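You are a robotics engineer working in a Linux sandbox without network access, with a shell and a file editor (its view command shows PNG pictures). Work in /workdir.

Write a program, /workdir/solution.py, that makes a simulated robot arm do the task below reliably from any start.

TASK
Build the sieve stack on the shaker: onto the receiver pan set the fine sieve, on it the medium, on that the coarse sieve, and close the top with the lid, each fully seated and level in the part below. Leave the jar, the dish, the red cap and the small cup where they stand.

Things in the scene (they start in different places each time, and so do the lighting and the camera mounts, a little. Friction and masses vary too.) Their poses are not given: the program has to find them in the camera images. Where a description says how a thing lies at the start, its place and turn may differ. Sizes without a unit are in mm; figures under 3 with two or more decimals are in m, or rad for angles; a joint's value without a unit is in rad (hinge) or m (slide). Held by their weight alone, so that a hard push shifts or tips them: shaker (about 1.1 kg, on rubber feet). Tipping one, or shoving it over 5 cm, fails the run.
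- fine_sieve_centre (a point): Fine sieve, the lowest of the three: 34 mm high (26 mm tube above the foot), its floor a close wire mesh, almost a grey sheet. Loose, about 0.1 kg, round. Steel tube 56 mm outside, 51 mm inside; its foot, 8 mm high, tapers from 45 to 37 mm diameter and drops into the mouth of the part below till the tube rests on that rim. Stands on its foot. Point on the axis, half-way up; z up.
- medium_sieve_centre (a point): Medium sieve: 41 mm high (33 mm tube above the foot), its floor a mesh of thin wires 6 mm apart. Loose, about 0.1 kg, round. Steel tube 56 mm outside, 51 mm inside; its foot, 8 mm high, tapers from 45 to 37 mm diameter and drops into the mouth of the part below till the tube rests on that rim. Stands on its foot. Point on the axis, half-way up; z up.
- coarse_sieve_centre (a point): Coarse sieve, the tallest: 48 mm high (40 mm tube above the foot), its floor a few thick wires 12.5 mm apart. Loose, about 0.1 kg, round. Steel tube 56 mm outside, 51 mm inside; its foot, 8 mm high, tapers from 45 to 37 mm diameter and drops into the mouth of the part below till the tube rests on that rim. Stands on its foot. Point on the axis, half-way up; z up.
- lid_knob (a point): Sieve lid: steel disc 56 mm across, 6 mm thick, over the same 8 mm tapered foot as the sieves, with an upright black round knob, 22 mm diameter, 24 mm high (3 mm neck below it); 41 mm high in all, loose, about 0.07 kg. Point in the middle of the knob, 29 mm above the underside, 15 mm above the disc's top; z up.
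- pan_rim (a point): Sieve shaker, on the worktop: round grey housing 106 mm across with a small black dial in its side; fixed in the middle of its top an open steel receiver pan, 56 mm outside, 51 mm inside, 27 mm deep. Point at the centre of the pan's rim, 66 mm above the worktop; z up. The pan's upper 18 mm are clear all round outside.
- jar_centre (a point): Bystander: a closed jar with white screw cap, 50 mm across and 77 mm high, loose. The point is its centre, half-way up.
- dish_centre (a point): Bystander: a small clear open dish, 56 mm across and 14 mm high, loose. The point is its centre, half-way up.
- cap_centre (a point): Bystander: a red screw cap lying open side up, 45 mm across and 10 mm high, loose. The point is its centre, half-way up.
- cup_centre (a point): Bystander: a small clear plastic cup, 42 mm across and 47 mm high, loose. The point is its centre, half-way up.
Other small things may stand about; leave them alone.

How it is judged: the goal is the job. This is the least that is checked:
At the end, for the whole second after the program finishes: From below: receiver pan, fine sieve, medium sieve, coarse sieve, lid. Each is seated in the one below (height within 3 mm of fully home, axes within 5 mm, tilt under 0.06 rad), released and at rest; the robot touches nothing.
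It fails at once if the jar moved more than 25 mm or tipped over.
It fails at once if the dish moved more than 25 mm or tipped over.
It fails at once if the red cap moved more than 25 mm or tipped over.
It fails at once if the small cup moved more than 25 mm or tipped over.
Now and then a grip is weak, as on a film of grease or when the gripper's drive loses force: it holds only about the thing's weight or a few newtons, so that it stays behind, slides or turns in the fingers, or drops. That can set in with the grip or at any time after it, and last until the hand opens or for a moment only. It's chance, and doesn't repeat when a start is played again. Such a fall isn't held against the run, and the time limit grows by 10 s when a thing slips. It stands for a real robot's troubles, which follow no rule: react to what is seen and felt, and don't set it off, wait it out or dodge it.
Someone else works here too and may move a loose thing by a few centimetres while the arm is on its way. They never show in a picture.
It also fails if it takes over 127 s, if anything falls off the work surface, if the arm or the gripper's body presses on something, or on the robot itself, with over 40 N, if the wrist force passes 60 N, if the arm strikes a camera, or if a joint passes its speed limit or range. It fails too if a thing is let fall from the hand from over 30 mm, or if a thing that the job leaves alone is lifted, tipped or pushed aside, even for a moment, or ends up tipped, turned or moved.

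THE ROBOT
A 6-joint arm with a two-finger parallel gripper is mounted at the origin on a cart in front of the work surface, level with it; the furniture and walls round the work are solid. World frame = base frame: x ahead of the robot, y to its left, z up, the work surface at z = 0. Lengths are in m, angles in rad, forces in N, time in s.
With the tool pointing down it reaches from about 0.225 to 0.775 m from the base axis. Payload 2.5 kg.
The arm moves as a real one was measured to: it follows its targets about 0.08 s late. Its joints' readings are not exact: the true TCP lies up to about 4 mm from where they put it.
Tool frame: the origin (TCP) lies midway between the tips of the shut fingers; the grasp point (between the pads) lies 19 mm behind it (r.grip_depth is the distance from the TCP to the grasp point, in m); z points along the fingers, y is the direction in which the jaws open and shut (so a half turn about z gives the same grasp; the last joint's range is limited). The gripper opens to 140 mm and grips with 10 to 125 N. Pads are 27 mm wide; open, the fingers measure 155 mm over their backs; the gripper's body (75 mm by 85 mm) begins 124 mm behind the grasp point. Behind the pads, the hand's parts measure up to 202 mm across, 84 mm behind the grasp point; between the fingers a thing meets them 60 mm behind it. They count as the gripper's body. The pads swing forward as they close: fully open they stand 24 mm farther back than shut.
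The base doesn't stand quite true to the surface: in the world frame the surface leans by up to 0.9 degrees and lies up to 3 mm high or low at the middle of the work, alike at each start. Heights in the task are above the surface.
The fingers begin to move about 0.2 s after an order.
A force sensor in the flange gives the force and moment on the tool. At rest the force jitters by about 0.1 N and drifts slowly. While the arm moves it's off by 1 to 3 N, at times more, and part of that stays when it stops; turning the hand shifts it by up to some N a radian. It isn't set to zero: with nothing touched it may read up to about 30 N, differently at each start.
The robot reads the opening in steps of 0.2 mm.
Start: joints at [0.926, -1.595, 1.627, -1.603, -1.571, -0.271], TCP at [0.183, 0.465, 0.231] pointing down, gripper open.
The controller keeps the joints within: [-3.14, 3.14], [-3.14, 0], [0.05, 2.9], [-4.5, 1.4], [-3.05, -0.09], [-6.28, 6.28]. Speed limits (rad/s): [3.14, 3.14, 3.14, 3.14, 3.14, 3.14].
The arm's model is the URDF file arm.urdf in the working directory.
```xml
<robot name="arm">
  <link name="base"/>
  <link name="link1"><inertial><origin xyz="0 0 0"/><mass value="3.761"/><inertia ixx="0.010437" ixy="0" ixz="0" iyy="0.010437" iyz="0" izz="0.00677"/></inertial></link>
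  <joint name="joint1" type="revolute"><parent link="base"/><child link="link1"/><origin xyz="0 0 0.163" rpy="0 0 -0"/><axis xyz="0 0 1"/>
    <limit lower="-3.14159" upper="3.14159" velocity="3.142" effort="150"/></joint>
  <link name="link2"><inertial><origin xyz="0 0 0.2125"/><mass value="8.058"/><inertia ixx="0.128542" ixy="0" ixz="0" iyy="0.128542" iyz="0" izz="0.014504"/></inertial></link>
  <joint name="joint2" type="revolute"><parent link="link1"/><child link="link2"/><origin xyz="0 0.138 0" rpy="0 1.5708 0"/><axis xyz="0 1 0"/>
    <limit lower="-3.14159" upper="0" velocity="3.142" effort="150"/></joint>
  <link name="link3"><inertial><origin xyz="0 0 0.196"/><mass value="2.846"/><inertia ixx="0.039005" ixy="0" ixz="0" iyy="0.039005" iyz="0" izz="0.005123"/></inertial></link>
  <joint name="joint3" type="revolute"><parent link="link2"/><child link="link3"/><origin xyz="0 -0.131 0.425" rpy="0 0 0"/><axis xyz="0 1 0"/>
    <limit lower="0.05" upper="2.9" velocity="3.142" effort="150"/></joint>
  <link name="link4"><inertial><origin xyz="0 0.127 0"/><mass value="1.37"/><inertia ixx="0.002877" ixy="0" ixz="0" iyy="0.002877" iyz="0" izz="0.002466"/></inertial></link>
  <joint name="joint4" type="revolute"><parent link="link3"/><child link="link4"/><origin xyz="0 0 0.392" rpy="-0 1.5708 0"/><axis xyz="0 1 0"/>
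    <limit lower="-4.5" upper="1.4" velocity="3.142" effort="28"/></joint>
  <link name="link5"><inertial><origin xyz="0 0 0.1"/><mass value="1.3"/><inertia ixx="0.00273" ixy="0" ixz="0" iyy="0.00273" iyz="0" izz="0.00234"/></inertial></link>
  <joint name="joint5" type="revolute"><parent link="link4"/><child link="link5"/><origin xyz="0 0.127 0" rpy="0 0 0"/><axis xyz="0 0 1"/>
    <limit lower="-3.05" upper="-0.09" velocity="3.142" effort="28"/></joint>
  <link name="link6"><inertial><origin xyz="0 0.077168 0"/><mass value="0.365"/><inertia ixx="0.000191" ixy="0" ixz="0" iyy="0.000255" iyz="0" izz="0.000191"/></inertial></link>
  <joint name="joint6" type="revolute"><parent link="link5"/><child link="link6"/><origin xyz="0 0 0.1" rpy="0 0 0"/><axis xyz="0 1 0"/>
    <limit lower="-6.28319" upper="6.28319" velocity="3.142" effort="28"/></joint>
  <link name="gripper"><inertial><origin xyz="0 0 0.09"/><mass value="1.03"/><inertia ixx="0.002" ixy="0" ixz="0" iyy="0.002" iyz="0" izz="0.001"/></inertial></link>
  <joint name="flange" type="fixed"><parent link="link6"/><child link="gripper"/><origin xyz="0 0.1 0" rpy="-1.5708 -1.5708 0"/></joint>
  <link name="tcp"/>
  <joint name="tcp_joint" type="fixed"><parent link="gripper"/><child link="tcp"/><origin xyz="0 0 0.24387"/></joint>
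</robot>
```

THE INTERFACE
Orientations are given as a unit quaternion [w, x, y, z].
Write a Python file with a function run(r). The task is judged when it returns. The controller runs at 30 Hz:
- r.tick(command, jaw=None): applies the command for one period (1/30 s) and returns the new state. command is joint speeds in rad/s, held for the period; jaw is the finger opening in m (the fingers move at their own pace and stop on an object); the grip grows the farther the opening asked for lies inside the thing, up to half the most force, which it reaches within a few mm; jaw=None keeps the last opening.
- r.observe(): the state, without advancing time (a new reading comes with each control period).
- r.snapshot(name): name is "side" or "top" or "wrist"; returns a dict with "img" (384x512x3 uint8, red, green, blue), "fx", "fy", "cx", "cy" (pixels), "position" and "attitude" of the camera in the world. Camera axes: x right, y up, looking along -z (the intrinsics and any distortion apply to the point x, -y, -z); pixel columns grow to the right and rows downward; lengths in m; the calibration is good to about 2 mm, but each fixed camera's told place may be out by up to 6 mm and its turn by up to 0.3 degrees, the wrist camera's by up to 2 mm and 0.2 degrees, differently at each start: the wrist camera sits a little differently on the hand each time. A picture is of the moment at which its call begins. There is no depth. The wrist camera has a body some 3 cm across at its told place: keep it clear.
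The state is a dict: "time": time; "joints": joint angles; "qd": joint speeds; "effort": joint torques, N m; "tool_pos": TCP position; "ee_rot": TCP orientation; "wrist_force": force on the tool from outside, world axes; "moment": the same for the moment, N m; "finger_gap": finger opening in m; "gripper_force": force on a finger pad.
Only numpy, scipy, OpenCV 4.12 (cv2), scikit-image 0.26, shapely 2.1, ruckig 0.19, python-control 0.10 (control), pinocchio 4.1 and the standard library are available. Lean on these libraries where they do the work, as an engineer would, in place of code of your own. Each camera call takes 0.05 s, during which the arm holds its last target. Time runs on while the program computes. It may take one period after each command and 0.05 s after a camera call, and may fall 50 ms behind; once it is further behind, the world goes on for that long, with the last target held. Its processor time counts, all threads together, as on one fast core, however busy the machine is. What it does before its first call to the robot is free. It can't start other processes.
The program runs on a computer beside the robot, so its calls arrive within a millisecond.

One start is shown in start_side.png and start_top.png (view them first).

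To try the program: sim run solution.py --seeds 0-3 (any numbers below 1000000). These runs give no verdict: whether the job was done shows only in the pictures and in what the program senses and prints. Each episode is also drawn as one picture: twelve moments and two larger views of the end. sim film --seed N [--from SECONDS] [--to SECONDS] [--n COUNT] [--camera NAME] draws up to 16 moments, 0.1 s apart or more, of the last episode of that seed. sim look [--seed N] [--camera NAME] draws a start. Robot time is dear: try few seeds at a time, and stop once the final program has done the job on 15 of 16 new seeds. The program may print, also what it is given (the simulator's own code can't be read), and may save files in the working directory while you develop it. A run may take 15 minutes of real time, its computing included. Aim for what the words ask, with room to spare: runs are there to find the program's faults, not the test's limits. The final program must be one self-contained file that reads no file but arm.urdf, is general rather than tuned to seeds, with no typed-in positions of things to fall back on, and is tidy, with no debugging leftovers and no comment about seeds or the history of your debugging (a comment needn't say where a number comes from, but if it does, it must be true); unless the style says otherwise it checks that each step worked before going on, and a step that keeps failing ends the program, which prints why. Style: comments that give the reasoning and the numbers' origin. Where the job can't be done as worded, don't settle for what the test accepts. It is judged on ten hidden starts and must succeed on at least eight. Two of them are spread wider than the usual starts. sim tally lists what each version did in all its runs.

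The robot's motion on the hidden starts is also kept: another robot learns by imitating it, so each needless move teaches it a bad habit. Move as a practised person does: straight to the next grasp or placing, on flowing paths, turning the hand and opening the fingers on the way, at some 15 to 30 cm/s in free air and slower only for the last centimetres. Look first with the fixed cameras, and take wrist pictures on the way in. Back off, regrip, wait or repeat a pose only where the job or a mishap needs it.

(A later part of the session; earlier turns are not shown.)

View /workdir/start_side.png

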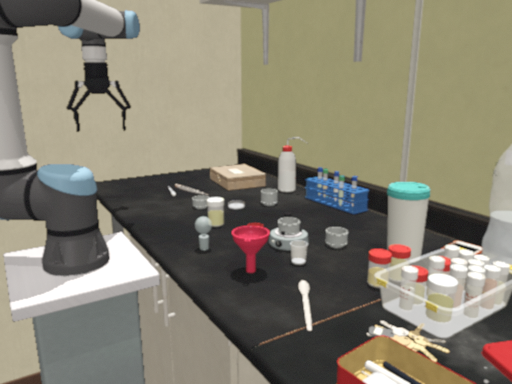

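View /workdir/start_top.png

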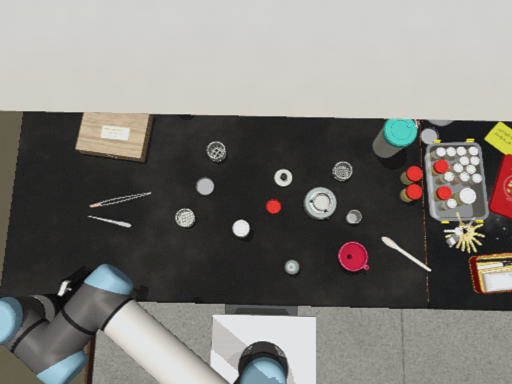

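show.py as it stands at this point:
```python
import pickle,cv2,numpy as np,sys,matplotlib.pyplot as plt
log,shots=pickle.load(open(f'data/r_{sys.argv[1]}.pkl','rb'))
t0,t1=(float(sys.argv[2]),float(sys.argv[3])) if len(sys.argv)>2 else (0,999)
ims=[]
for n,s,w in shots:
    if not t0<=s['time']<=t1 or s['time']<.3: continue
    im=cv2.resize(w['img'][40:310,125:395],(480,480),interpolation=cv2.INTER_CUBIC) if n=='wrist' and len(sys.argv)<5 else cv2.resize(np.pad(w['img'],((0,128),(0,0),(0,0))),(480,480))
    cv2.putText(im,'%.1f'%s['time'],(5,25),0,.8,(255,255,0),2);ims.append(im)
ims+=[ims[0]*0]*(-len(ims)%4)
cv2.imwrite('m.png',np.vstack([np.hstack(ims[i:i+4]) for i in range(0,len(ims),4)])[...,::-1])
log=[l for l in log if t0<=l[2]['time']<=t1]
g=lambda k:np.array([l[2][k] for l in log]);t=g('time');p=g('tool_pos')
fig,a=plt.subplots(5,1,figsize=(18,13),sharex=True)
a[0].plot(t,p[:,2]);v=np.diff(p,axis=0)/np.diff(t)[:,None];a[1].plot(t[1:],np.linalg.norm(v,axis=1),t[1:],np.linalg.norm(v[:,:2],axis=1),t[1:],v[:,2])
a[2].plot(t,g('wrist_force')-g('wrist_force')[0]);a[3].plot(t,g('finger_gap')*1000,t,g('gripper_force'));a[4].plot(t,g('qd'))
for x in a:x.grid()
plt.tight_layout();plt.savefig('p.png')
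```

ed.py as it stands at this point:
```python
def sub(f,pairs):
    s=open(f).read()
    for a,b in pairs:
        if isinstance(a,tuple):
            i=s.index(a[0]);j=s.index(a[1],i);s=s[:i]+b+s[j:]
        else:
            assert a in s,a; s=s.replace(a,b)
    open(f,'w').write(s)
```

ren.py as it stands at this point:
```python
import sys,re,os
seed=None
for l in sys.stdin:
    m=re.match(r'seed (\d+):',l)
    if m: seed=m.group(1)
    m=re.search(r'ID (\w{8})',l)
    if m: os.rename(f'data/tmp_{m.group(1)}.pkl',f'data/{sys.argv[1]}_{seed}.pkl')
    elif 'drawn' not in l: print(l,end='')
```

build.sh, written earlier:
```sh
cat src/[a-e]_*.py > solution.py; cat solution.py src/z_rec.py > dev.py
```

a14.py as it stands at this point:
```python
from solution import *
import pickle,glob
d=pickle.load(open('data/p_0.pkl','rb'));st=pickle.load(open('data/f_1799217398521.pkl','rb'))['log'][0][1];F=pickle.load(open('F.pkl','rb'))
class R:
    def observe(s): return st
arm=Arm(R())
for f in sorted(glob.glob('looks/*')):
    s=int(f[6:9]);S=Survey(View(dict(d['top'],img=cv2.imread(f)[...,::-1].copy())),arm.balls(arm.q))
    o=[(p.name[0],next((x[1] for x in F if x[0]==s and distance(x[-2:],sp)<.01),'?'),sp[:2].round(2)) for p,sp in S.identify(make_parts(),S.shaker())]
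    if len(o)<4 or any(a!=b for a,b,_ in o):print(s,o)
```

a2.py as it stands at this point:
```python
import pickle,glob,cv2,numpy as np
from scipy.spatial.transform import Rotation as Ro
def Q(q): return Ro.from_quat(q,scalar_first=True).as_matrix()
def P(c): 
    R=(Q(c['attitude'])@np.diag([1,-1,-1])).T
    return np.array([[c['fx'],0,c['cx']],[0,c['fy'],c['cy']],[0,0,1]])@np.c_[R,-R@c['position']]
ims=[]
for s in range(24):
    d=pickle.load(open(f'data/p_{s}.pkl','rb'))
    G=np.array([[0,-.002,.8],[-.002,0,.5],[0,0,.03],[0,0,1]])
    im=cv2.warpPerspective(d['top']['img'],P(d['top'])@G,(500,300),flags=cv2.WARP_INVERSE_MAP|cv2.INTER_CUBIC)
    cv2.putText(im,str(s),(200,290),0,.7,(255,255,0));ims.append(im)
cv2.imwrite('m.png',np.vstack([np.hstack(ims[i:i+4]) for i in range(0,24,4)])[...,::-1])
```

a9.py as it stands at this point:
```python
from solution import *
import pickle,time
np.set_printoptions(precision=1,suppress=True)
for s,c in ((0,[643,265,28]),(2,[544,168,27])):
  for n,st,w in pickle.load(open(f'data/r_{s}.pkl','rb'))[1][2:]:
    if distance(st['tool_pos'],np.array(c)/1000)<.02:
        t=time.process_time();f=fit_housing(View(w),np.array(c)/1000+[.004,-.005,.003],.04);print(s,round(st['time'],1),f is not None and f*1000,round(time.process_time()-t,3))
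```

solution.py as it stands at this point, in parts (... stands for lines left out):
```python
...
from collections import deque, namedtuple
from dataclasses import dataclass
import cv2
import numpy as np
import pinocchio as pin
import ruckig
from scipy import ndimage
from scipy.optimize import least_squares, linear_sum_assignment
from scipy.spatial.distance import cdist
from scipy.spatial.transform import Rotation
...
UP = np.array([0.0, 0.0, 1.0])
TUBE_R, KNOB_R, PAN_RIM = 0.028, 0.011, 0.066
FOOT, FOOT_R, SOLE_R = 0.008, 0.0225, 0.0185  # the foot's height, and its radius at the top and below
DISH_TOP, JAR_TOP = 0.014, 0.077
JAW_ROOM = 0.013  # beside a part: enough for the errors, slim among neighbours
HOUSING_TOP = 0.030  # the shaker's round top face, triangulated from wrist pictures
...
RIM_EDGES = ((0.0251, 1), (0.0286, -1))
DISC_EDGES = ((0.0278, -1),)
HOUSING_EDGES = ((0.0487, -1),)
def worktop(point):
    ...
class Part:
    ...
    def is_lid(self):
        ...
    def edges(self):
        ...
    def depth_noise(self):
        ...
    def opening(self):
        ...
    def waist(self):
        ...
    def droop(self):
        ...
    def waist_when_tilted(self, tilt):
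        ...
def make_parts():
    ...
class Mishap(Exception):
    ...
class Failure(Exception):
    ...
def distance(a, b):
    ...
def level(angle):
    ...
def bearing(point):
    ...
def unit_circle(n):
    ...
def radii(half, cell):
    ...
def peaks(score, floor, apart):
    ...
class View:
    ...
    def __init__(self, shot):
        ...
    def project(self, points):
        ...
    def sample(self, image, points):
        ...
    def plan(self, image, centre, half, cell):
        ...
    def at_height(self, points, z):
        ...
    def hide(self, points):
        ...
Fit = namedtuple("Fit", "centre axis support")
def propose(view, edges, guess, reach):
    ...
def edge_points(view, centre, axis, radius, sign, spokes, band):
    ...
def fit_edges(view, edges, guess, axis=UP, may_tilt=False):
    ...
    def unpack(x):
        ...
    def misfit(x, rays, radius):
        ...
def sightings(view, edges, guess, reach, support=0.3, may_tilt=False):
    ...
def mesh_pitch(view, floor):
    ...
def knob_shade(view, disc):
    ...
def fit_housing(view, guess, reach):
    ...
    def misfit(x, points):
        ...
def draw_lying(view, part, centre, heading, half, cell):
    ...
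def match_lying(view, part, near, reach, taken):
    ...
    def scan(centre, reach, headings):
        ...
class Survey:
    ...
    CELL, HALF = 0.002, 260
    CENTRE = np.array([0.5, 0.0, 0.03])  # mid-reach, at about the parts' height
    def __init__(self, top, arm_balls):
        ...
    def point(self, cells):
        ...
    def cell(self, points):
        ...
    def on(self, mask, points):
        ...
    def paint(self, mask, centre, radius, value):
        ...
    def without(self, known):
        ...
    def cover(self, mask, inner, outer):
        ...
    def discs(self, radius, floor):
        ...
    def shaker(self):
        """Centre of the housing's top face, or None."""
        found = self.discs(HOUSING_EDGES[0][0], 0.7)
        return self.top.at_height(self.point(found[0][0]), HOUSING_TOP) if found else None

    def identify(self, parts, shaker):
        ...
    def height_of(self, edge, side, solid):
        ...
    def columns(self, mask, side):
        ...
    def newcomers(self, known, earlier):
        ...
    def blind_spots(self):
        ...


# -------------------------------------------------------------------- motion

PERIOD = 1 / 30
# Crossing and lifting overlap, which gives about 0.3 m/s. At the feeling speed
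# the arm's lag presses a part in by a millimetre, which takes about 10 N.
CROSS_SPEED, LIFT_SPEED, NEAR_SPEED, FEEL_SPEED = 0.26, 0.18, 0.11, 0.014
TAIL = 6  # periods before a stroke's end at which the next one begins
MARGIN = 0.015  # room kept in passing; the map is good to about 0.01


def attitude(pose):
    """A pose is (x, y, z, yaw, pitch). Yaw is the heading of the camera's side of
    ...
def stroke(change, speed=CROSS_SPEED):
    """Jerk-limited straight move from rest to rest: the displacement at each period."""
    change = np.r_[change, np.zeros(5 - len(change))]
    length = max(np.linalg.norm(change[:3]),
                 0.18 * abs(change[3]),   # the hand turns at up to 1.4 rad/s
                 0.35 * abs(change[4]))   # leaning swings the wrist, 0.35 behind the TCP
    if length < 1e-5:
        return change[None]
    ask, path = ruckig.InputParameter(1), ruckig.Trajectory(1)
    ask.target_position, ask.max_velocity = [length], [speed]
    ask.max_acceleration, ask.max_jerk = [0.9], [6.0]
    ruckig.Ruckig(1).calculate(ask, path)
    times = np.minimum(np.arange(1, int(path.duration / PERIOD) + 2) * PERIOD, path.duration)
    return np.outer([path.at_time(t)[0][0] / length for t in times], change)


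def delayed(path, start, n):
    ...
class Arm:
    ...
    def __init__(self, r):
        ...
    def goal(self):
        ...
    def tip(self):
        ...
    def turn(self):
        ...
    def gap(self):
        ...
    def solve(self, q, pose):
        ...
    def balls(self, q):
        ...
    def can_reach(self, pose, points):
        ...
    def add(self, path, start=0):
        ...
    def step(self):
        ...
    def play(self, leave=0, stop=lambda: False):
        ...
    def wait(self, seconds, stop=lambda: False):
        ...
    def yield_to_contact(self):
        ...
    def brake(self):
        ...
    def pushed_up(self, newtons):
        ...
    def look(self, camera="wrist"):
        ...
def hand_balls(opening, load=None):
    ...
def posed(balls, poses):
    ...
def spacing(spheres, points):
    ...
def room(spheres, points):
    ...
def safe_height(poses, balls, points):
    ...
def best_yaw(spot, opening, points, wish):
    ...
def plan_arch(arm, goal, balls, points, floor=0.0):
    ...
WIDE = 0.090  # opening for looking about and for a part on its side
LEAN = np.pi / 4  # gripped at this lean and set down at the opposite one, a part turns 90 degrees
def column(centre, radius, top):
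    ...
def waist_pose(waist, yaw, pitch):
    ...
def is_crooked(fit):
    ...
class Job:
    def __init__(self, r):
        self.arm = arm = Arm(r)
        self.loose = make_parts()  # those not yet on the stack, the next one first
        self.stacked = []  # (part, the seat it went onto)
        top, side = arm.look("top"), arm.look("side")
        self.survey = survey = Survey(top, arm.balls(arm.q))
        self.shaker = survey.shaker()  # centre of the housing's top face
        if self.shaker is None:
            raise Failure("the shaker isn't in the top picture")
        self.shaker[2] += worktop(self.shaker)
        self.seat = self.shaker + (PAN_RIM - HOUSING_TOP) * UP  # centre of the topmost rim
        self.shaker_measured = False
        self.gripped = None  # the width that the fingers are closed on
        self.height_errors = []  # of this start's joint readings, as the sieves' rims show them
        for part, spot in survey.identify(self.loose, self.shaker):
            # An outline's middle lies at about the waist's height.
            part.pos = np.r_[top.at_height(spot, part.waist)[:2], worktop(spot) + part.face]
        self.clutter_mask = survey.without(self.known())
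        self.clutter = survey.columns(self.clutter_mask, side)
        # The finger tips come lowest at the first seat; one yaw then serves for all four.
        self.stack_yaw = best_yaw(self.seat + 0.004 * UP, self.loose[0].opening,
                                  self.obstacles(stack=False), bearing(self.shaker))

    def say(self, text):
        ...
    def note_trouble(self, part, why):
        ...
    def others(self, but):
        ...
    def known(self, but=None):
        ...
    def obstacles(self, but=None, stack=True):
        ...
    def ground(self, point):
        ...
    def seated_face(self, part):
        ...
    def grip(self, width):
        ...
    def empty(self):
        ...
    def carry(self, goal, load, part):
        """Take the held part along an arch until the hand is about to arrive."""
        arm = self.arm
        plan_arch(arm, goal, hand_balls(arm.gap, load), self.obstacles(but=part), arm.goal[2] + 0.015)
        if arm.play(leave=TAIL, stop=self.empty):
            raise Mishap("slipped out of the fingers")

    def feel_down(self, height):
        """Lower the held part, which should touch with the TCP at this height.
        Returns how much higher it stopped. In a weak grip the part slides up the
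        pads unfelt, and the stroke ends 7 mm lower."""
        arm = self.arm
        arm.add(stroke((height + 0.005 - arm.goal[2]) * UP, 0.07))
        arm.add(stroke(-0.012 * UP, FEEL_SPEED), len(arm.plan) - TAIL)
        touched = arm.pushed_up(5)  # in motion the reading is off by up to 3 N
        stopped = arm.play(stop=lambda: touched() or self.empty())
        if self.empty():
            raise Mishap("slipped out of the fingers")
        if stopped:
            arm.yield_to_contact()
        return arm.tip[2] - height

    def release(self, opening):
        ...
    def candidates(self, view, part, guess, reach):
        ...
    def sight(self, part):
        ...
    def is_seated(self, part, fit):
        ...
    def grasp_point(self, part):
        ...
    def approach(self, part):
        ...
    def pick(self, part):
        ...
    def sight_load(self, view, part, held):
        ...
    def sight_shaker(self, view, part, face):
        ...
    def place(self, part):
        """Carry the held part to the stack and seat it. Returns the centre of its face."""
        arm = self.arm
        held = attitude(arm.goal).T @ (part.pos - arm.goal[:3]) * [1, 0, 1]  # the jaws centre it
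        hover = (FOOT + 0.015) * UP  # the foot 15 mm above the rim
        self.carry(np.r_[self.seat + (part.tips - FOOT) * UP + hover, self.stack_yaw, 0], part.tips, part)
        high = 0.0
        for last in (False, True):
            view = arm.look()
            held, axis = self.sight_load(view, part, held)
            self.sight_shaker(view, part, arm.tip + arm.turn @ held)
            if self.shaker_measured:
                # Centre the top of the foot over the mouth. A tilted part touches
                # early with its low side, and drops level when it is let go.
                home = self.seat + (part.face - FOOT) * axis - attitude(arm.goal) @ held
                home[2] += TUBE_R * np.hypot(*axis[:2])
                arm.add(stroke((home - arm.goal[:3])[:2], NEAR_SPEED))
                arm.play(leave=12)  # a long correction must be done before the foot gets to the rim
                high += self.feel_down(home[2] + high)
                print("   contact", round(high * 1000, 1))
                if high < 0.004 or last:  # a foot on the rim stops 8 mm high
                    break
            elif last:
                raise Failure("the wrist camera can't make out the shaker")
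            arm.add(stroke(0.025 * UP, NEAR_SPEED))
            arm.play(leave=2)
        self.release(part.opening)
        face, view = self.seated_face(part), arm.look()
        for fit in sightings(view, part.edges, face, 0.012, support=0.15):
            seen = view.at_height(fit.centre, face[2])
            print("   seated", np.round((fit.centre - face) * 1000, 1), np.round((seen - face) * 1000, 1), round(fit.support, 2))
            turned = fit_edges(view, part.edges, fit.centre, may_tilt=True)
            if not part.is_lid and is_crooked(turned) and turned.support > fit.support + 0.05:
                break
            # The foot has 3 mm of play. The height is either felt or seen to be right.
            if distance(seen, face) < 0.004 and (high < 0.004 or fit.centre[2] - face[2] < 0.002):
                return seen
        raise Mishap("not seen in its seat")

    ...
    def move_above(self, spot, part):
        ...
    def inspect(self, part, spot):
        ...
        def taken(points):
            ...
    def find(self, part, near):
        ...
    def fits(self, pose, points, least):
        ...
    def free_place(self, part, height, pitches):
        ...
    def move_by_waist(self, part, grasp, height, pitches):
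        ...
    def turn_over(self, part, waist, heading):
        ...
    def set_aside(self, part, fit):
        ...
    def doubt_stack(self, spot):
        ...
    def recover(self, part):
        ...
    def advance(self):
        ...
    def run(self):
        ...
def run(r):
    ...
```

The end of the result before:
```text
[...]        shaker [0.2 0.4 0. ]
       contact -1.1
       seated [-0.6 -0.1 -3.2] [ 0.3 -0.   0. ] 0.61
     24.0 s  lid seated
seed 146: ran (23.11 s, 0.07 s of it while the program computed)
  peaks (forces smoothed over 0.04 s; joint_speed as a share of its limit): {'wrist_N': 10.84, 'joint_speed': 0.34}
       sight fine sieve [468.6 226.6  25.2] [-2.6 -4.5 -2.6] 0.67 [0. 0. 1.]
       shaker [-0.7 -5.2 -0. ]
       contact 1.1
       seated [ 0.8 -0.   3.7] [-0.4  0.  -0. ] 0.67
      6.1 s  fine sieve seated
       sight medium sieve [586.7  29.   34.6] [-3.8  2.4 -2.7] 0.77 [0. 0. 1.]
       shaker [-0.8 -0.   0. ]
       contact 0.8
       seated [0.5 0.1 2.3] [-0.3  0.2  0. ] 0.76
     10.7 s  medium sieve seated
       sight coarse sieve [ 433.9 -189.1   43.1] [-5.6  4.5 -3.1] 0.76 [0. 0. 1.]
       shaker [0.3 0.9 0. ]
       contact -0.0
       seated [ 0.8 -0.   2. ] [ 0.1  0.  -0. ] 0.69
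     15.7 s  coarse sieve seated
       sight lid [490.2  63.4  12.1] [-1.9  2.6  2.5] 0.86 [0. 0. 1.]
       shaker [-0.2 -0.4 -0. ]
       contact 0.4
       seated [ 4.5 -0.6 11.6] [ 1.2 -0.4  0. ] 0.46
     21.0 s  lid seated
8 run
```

```bash
cd /workdir; python show.py 146; cp $(ls -t pics/film_*_146.png | head -1) f.png
```

View /workdir/p.png

View /workdir/f.png

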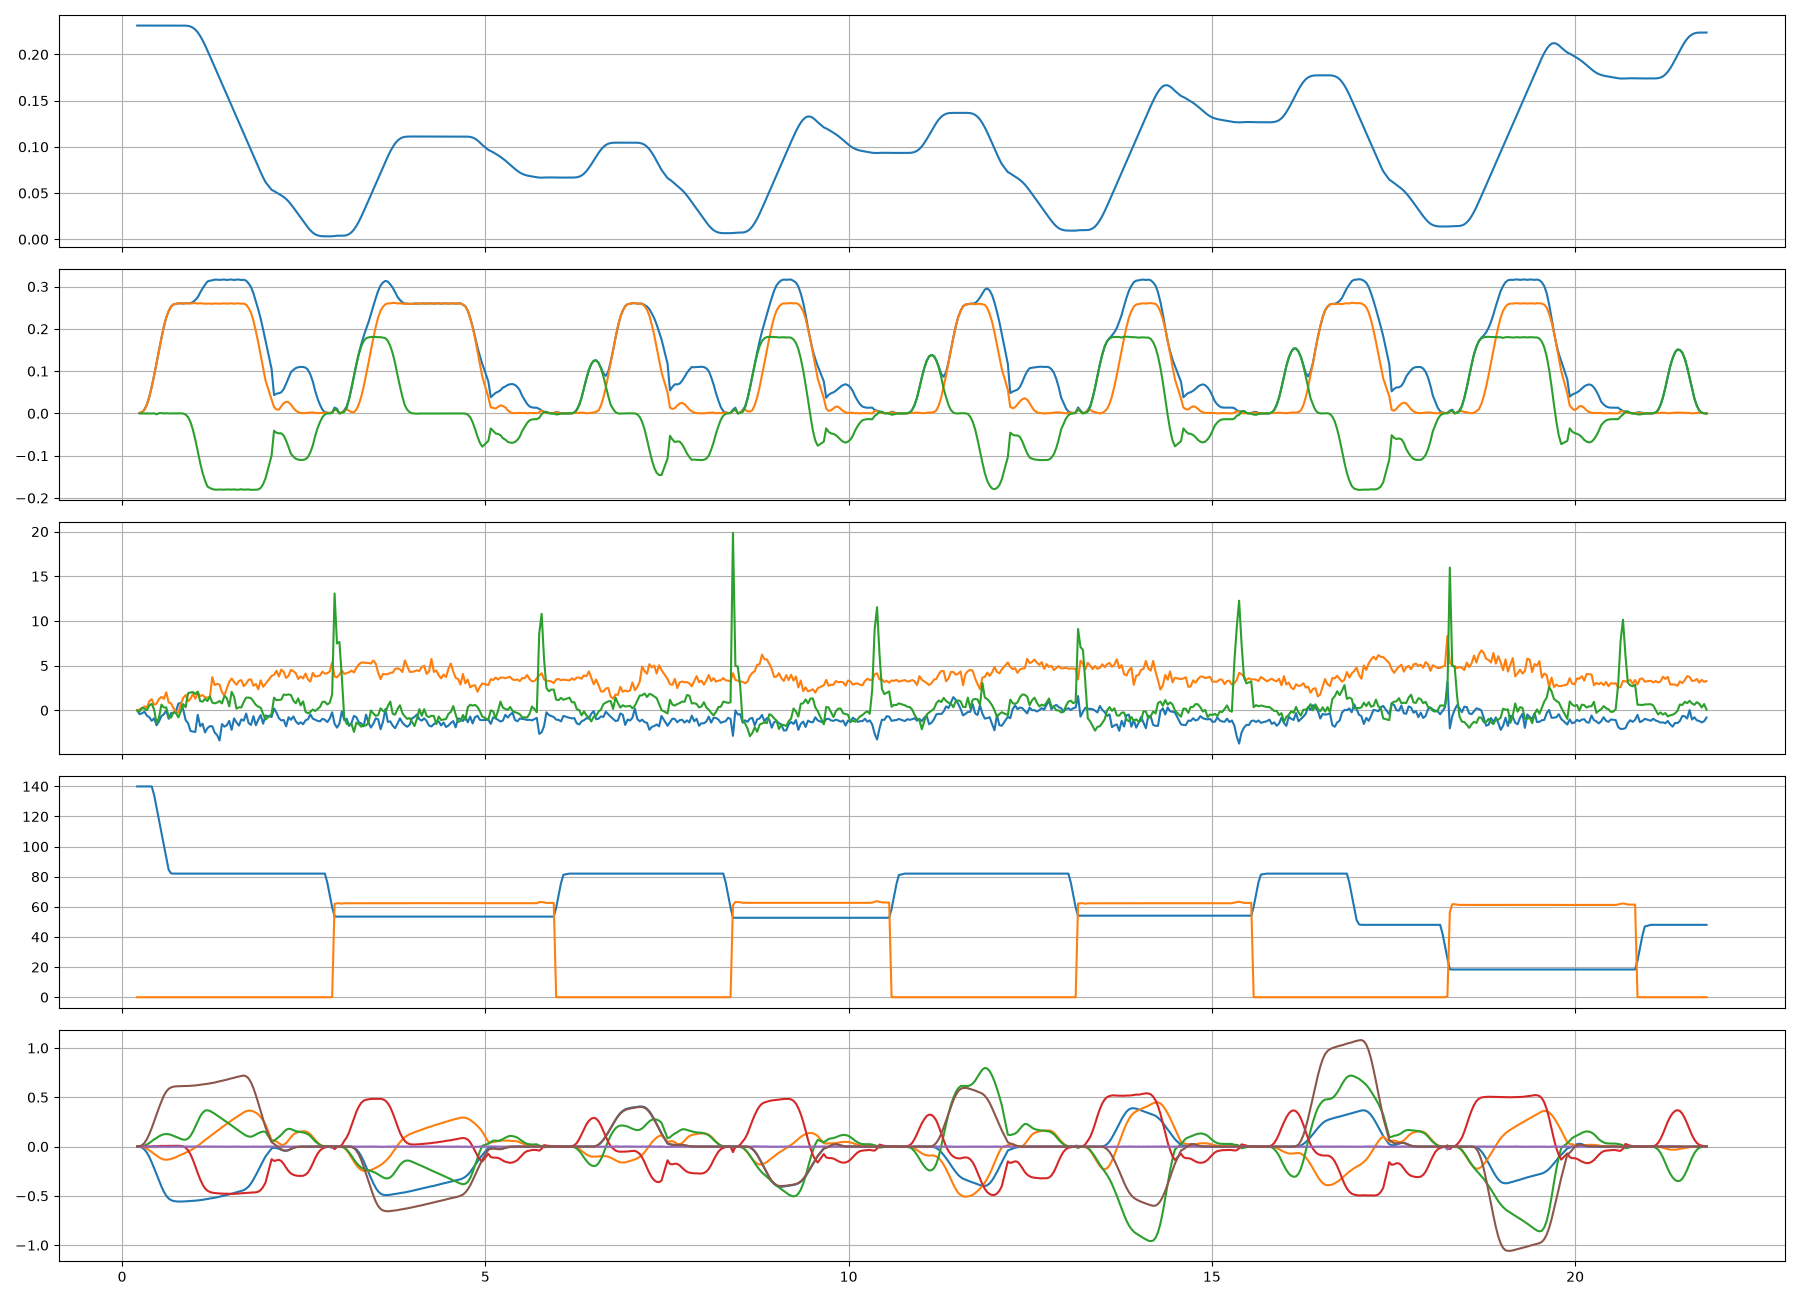

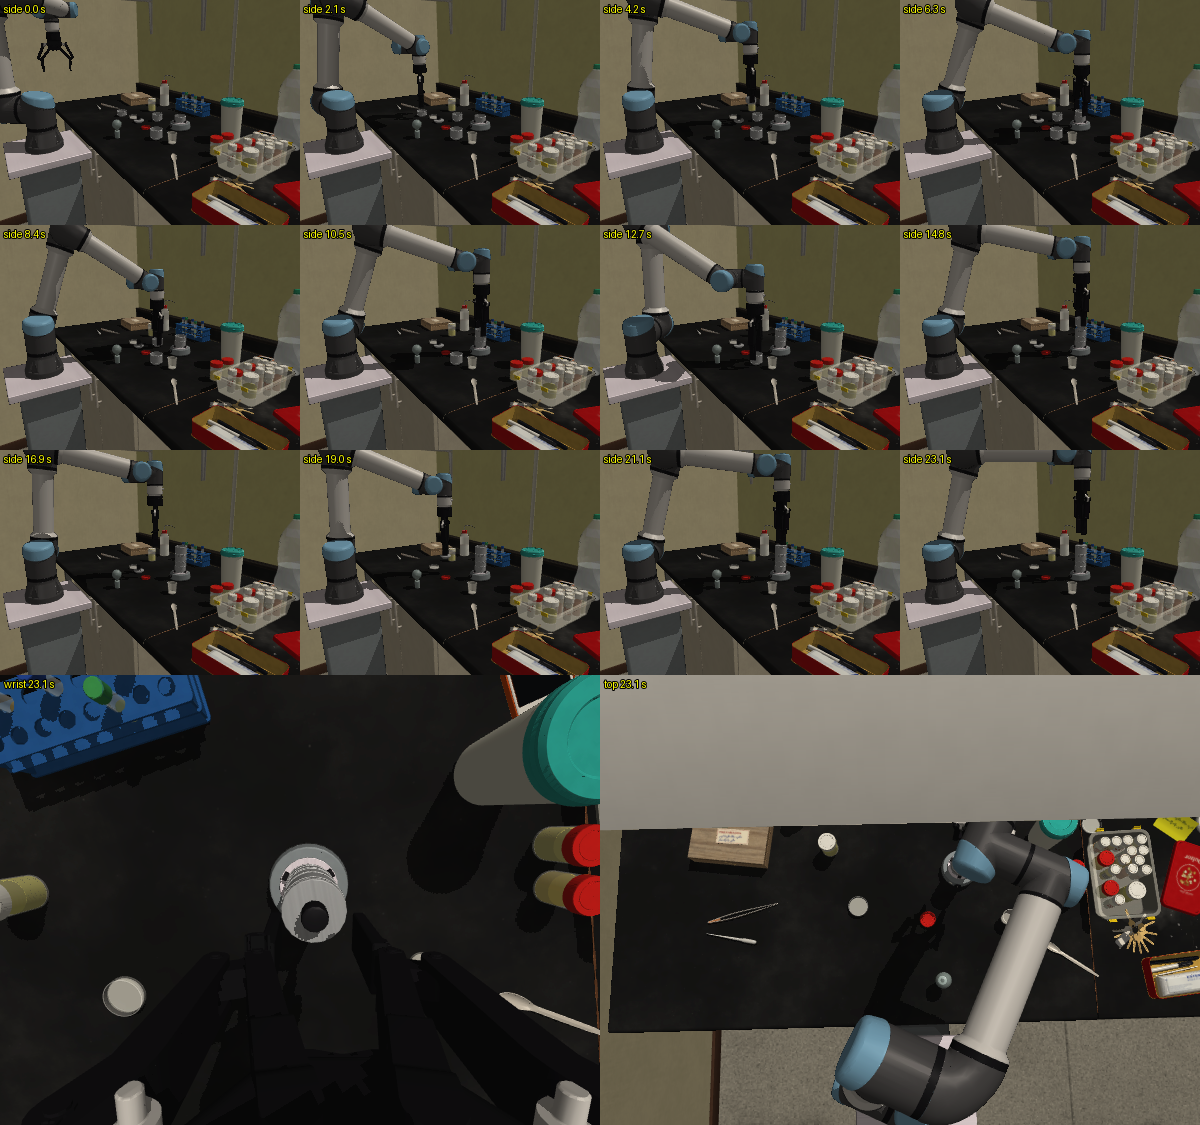

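```bash
cd /workdir; python - <<'E'
from ed import sub
sub('src/d_arm.py',[("0.26, 0.18, 0.11, 0.014","0.25, 0.17, 0.11, 0.014"),("# the hand turns at up to 1.4 rad/s","# the hand turns at up to 1.4 rad/s")])
sub('src/c_survey.py',[('''"""Centre of the housing's top face, or None."""''','''"""The middle of the housing, or None."""'''),("self.point(found[0][0]), HOUSING_TOP)","self.point(found[0][0]), HOUSING_TOP / 2)")])
sub('src/e_job.py',[("        self.shaker[2] += worktop(self.shaker)\n","        self.shaker[2] = worktop(self.shaker) + HOUSING_TOP\n"),
("def feel_down(self, height):","def feel_down(self, height, slow=0.005):"),
('''Lower the held part, which should touch with the TCP at this height.
        Returns how much higher it stopped. In a weak grip the part slides up the
        pads unfelt, and the stroke ends 7 mm lower."""''','''Lower the held part, which should touch with the TCP at this height, creeping
        from `slow` above it. Returns how much higher it stopped. In a weak grip the part
        slides up the pads unfelt, and the stroke ends 7 mm lower."""'''),
("(height + 0.005 - arm.goal[2])","(height + slow - arm.goal[2])"),("stroke(-0.012 * UP, FEEL_SPEED)","stroke(-(slow + 0.007) * UP, FEEL_SPEED)"),
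("high += self.feel_down(home[2] + high)","high = self.feel_down(home[2], high + 0.005)")])
E
sh build.sh; cat > a15.py <<'E'
from solution import *
import pickle
st=pickle.load(open('data/f_1799217398521.pkl','rb'))['log'][0][1]
class R:
    def observe(s): return st
arm=Arm(R())
for s in (0,3,6,7,9,12,21):
    d=pickle.load(open(f'data/p_{s}.pkl','rb'));v=View(d['top']);c=Survey(v,arm.balls(arm.q)).shaker();o=[]
    for dx in (.02,0,-.01,-.02):
        im=d['top']['img'].copy();a=v.project(np.array([[c[0]+dx,2,.015],[c[0]+dx,-2,.015],[2,-2,.015],[2,2,.015]]));cv2.fillConvexPoly(im,a.astype(np.int32),(205,205,200))
        f=Survey(View(dict(d['top'],img=im)),arm.balls(arm.q)).shaker();o.append(None if f is None else ((f-c)[:2]*1000).round().tolist())
    print(s,o)
E
python a15.py
cat > src/x_more.py <<'E'

# test only
_look=Arm.look
def _l(self,camera="wrist"):
    v=_look(self,camera)
    if camera=="top" and MODE=="shelf":
        a=v.project(np.array([[.665,2,.03],[.665,-2,.03],[2,-2,.03],[2,2,.03]]));v.rgb=v.rgb.copy();cv2.fillConvexPoly(v.rgb,a.astype(np.int32),(205,205,200))
    return v
Arm.look=_l
_done=set();_fd=Job.feel_down;_g=Job.grip
def _f(self,h,slow=.005):
    p=self.loose[0]
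    if MODE=="slip" and p.name in("medium sieve","lid") and ("f",p.name) not in _done:
        _done.add(("f",p.name));j=self.arm.jaw;self.arm.jaw=p.width+.003;self.arm.wait(.14);self.arm.jaw=j;self.arm.wait(.1);print("DROP over stack")
    return _fd(self,h,slow)
def _gr(self,w):
    _g(self,w);p=self.loose[0]
    if MODE=="slip" and p.name in("fine sieve","lid") and ("g",p.name) not in _done:
        _done.add(("g",p.name));arm=self.arm;j=arm.jaw;st=arm.step;n=[0]
        def step():
            n[0]+=1
            if n[0]==1:arm.jaw=p.width+.003
            if n[0]==9:arm.jaw=j;del arm.step
            st()
        arm.step=step;self.empty=lambda:n[0]>9 and Job.empty(self)
Job.feel_down=_f;Job.grip=_gr
E
for m in shelf:154 slip:22,106; do (cat solution.py; echo "MODE='${m%:*}'"; cat src/x_more.py src/z_rec.py) > inject.py; sim run inject.py --seeds ${m#*:} | python ren.py r | grep -v -e '   held' -e '   shaker' -e '   seated' -e printed | cut -c1-220; done
```

```text
0 [[0.0, 0.0], [0.0, -2.0], [0.0, -2.0], [-2.0, -2.0]]
3 [[0.0, 0.0], [0.0, 0.0], [0.0, 0.0], [-2.0, 0.0]]
6 [[0.0, 0.0], [2.0, 0.0], [2.0, 2.0], [0.0, 2.0]]
7 [[0.0, 0.0], [0.0, 0.0], [0.0, 0.0], [-2.0, 0.0]]
9 [[-2.0, 0.0], [0.0, 0.0], [0.0, 0.0], [-2.0, 0.0]]
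12 [[0.0, 0.0], [0.0, 0.0], [0.0, 0.0], [-2.0, 0.0]]
21 [[0.0, 0.0], [0.0, 0.0], [0.0, 0.0], [-2.0, 0.0]]
seed 154: ran (31.16 s, 0.06 s of it while the program computed)
  peaks (forces smoothed over 0.04 s; joint_speed as a share of its limit): {'wrist_N': 11.33, 'joint_speed': 0.51}
       inspect [ 0.726 -0.052  0.03 ] [(array([ 0.71 , -0.108,  0.035]), array([0., 0., 1.]), np.float64(0.49)), (array([ 0.69 , -0.023,  0.047]), array([0., 0., 1.]), np.float64(0.56)), (array([ 0.71 , -0.108,  0.036]),
       sight fine sieve [689.9 -22.8  44.9] [ 0.1 -0.3 -2.6] 0.8 [0. 0. 1.]
      4.9 s  fine sieve: that one is the coarse sieve
       inspect [ 0.69  -0.024  0.076] [(array([ 0.71 , -0.11 ,  0.033]), array([0., 0., 1.]), np.float64(0.58)), (array([ 0.709, -0.102,  0.051]), array([0., 0., 1.]), np.float64(0.31)), (array([ 0.71 , -0.1  ,  0.057]),
       sight fine sieve [ 710.4 -111.6   32.5] [ 0.2 -2.  -0.5] 0.46 [0. 0. 1.]
       contact 0.4
     10.8 s  fine sieve seated
       sight medium sieve [ 423.  -198.4   39.6] [ 0.1 -1.2  0.4] 0.38 [0. 0. 1.]
       contact -6.5
     18.3 s  medium sieve seated
       sight coarse sieve [689.9 -22.9  44.7] [-6.4 -1.9 -0.2] 0.62 [0. 0. 1.]
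       contact 0.1
     23.7 s  coarse sieve seated
       sight lid [446.5 198.1   8. ] [-0.2 -1.8 -0.2] 0.96 [0. 0. 1.]
       contact -2.9
     29.0 s  lid seated
1 run
seed 22: ran (34.58 s, 0.47 s of it while the program computed)
  peaks (forces smoothed over 0.04 s; joint_speed as a share of its limit): {'wrist_N': 18.43, 'joint_speed': 0.44}
       sight fine sieve [551.2 319.9  25.3] [-2.5  4.1 -1.9] 0.57 [0. 0. 1.]
       contact -2.1
      6.1 s  fine sieve: not seen in its seat
       inspect [0.569 0.111 0.062] [(array([0.467, 0.142, 0.071]), array([-0.19,  0.15,  0.97]), np.float64(0.34)), (array([0.566, 0.111, 0.098]), array([ 0.03, -0.45,  0.89]), np.float64(0.37))]
       lying [(0.47, array([0.668, 0.003, 0.023]), 80), (0.67, array([0.454, 0.135, 0.023]), 100), (0.48, array([0.667, 0.159, 0.023]), 10), (0.48, array([0.551, 0.087, 0.023]), 235)]
       inspect [0.553 0.315 0.03 ] [(array([0.551, 0.318, 0.026]), array([ 0.01, -0.04,  1.  ]), np.float64(0.97)), (array([0.55 , 0.316, 0.063]), array([ 0.39, -0.18,  0.9 ]), np.float64(0.41))]
       sight fine sieve [551.1 318.7  25.8] [ 0.5  0.8 -0.4] 0.59 [ 0.01 -0.01  1.  ]
       contact 0.9
     14.0 s  fine sieve seated
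       sight medium sieve [452.9 142.1  34.3] [ 0.2 -2.8 -1.5] 0.79 [0. 0. 1.]
    DROP over stack
       contact 22.6
       contact 1.3
     20.6 s  medium sieve seated
       sight coarse sieve [ 658.9 -214.3   46.8] [ 2.3  1.6 -0.4] 0.78 [0. 0. 1.]
       contact 0.6
     26.5 s  coarse sieve seated
       sight lid [ 559.  -124.6   10.7] [ 3.3 -0.6 -1.2] 0.97 [0. 0. 1.]
    DROP over stack
       contact -6.7
     32.6 s  lid seated
seed 106: ran (37.76 s, 0.72 s of it while the program computed)
  peaks (forces smoothed over 0.04 s; joint_speed as a share of its limit): {'wrist_N': 16.08, 'joint_speed': 0.49}
       sight fine sieve [435.2 280.   27.1] [-0.   4.3 -0.2] 0.65 [0. 0. 1.]
       contact -3.9
      5.4 s  fine sieve: not seen in its seat
       inspect [0.579 0.265 0.06 ] []
       lying [(0.68, array([0.684, 0.181, 0.022]), 55), (0.61, array([0.612, 0.201, 0.022]), 110), (0.48, array([0.674, 0.307, 0.022]), 30), (0.56, array([0.513, 0.232, 0.022]), 30)]
       inspect [0.434 0.274 0.03 ] [(array([0.435, 0.28 , 0.028]), array([ 0.03, -0.05,  1.  ]), np.float64(0.94))]
       sight fine sieve [434.  278.8  28.1] [-0.7 -1.   0. ] 0.71 [-0.06  0.02  1.  ]
       contact 0.7
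     16.6 s  fine sieve seated
       sight medium sieve [ 563.  -118.    39.5] [-0.  -0.1  0.6] 0.72 [0. 0. 1.]
    DROP over stack
       contact 22.6
       contact 2.0
     25.0 s  medium sieve seated
       sight coarse sieve [586.9  96.6  43.5] [ 0.6 -0.2 -0.2] 0.76 [0. 0. 1.]
       contact 0.7
     29.7 s  coarse sieve seated
       sight lid [459.1  61.2   9.6] [ 0.5  0.1 -0.1] 1.0 [0. 0. 1.]
    DROP over stack
       contact -6.7
     35.8 s  lid seated
2 run
```

```bash
cd /workdir; sed -i 's/n\[0\]>9 and/n[0]>=9 and/' src/x_more.py; python - <<'E'
from solution import *
import pickle
ims=[]
for s,t0,t1 in ((154,7,8.9),(154,12,14.5),(11,7.5,9.5),(128,15,16.9)):
    log,sh=pickle.load(open(f'data/r_{s}.pkl','rb'))
    ims+=[cv2.resize(w['img'][130:270,195:335],(480,480),interpolation=cv2.INTER_CUBIC) for n,st,w in sh if t0<st['time']<t1][:1]
cv2.imwrite('m.png',np.hstack(ims)[...,::-1])
log,_=pickle.load(open('data/r_154.pkl','rb'));print([(round(l[2]['time'],1),round(l[2]['gripper_force'])) for l in log[::12] if l[2]['gripper_force']>0])
E
(cat solution.py; echo "MODE='slip'"; cat src/x_more.py src/z_rec.py) > inject.py; sim run inject.py --seeds 22,106 | python ren.py r | grep -v -e '   held' -e '   shaker' -e '   seated' -e printed | cut -c1-220
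```

View /workdir/m.png

```text
[(8.0, 63), (8.4, 63), (8.8, 63), (9.2, 63), (9.6, 63), (10.1, 63), (10.5, 64), (14.6, 27), (15.0, 12), (15.4, 12), (15.8, 12), (16.2, 12), (16.6, 12), (17.0, 12), (17.4, 12), (17.8, 12), (21.1, 63), (21.5, 63), (21.9, 63), (22.3, 63), (22.8, 63), (23.2, 63), (26.5, 62), (26.9, 62), (27.3, 62), (27.7, 66), (28.1, 66), (28.5, 66)]
seed 22: stopped at 30.59 s: the force at the wrist passed 60 N (30.59 s, 0.17 s of it while the program computed)
  peaks (forces smoothed over 0.04 s; joint_speed as a share of its limit): {'wrist_N': 61.67, 'joint_speed': 0.27}
       sight fine sieve [551.2 319.9  25.4] [-2.5  4.1 -1.8] 0.58 [0. 0. 1.]
      3.6 s  fine sieve: slipped out of the fingers
       inspect [0.552 0.31  0.073] [(array([0.551, 0.319, 0.027]), array([ 0.02, -0.02,  1.  ]), np.float64(0.92)), (array([0.551, 0.315, 0.064]), array([0.42, 0.07, 0.91]), np.float64(0.48))]
       sight fine sieve [550.9 318.9  26.8] [ 0.   0.1 -0.1] 0.6 [-0.04 -0.02  1.  ]
       contact -3.6
      9.4 s  fine sieve seated
       sight medium sieve [452.9 142.1  34.4] [ 0.2 -2.7 -1.4] 0.8 [0. 0. 1.]
    DROP over stack
       contact 22.6
       contact -5.7
     16.6 s  medium sieve seated
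       sight coarse sieve [ 658.9 -214.3   46.7] [ 2.3  1.6 -0.5] 0.77 [0. 0. 1.]
       contact 0.6
     22.6 s  coarse sieve seated
       sight lid [ 559.  -124.6   10.6] [ 3.3 -0.6 -1.3] 0.97 [0. 0. 1.]
     25.7 s  lid: slipped out of the fingers
       inspect [ 0.56  -0.099  0.087] [(array([ 0.559, -0.125,  0.014]), array([0., 0., 1.]), np.float64(1.0))]
       sight lid [ 559.1 -125.6   11.4] [-0.2 -0.4 -2.4] 0.94 [0. 0. 1.]
    DROP over stack
     30.5 s  lid: slipped out of the fingers
    Traceback (most recent call last):
      File "/workdir/inject.py", line 1281, in run
        try: _run(R)
             ~~~~^^^
      File "/workdir/inject.py", line 1233, in run
        Job(r).run()
        ~~~~~~~~~~^^
      File "/workdir/inject.py", line 1218, in run
        self.recover(self.loose[0])
        ~~~~~~~~~~~~^^^^^^^^^^^^^^^
      File "/workdir/inject.py", line 1190, in recover
        self.find(part, near)
        ~~~~~~~~~^^^^^^^^^^^^
      File "/workdir/inject.py", line 1091, in find
        if near is not None and self.inspect(part, near):
                                ~~~~~~~~~~~~^^^^^^^^^^^^
      File "/workdir/inject.py", line 1064, in inspect
        self.move_above(spot, part)
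        ~~~~~~~~~~~~~~~^^^^^^^^^^^^
      File "/workdir/inject.py", line 1059, in move_above
        arm.play()
        ~~~~~~~~^^
      File "/workdir/inject.py", line 651, in play
        self.step()
        ~~~~~~~~~^^
      File "/workdir/inject.py", line 645, in step
        self.state = self.r.tick(speeds, self.jaw)
                     ~~~~~~~~~~~^^^^^^^^^^^^^^^^^^
      File "/workdir/inject.py", line 1275, in tick
        st=r.tick(c,jaw); s.log.append((np.array(c),jaw,st)); return st
    Over: ended
    
seed 106: stopped at 29.32 s: the force at the wrist passed 60 N (29.32 s, 0.17 s of it while the program computed)
  peaks (forces smoothed over 0.04 s; joint_speed as a share of its limit): {'wrist_N': 62.96, 'joint_speed': 0.48}
       sight fine sieve [435.2 279.9  27.2] [ 0.   4.3 -0.1] 0.65 [0. 0. 1.]
      3.2 s  fine sieve: slipped out of the fingers
       inspect [0.479 0.273 0.073] [(array([0.435, 0.279, 0.027]), array([ 0.1 , -0.09,  0.99]), np.float64(0.82))]
       sight fine sieve [434.4 278.9  28.5] [-0.7 -0.3  1.1] 0.67 [-0.05  0.03  1.  ]
       contact 0.7
      8.3 s  fine sieve seated
       sight medium sieve [ 563.1 -117.9   39.9] [0.4 0.1 1. ] 0.74 [0. 0. 1.]
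    DROP over stack
       contact 22.6
       contact 2.2
     16.7 s  medium sieve seated
       sight coarse sieve [587.   96.7  43.7] [ 1.1  0.  -0. ] 0.74 [0. 0. 1.]
       contact 0.8
     21.4 s  coarse sieve seated
       sight lid [459.   61.2   9.7] [0.9 0.2 0. ] 0.99 [0. 0. 1.]
     24.5 s  lid: slipped out of the fingers
       inspect [0.472 0.084 0.087] [(array([0.459, 0.059, 0.01 ]), array([0., 0., 1.]), np.float64(0.97))]
       sight lid [459.   58.7   9.4] [-0.3 -0.6 -0.3] 0.99 [0. 0. 1.]
    DROP over stack
     29.1 s  lid: slipped out of the fingers
    Traceback (most recent call last):
      File "/workdir/inject.py", line 1281, in run
        try: _run(R)
             ~~~~^^^
      File "/workdir/inject.py", line 1233, in run
        Job(r).run()
        ~~~~~~~~~~^^
      File "/workdir/inject.py", line 1218, in run
        self.recover(self.loose[0])
        ~~~~~~~~~~~~^^^^^^^^^^^^^^^
      File "/workdir/inject.py", line 1190, in recover
        self.find(part, near)
        ~~~~~~~~~^^^^^^^^^^^^
      File "/workdir/inject.py", line 1091, in find
        if near is not None and self.inspect(part, near):
                                ~~~~~~~~~~~~^^^^^^^^^^^^
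      File "/workdir/inject.py", line 1064, in inspect
        self.move_above(spot, part)
        ~~~~~~~~~~~~~~~^^^^^^^^^^^^
      File "/workdir/inject.py", line 1059, in move_above
        arm.play()
        ~~~~~~~~^^
      File "/workdir/inject.py", line 651, in play
        self.step()
        ~~~~~~~~~^^
      File "/workdir/inject.py", line 645, in step
        self.state = self.r.tick(speeds, self.jaw)
                     ~~~~~~~~~~~^^^^^^^^^^^^^^^^^^
      File "/workdir/inject.py", line 1275, in tick
        st=r.tick(c,jaw); s.log.append((np.array(c),jaw,st)); return st
    Over: ended
    
2 run
```

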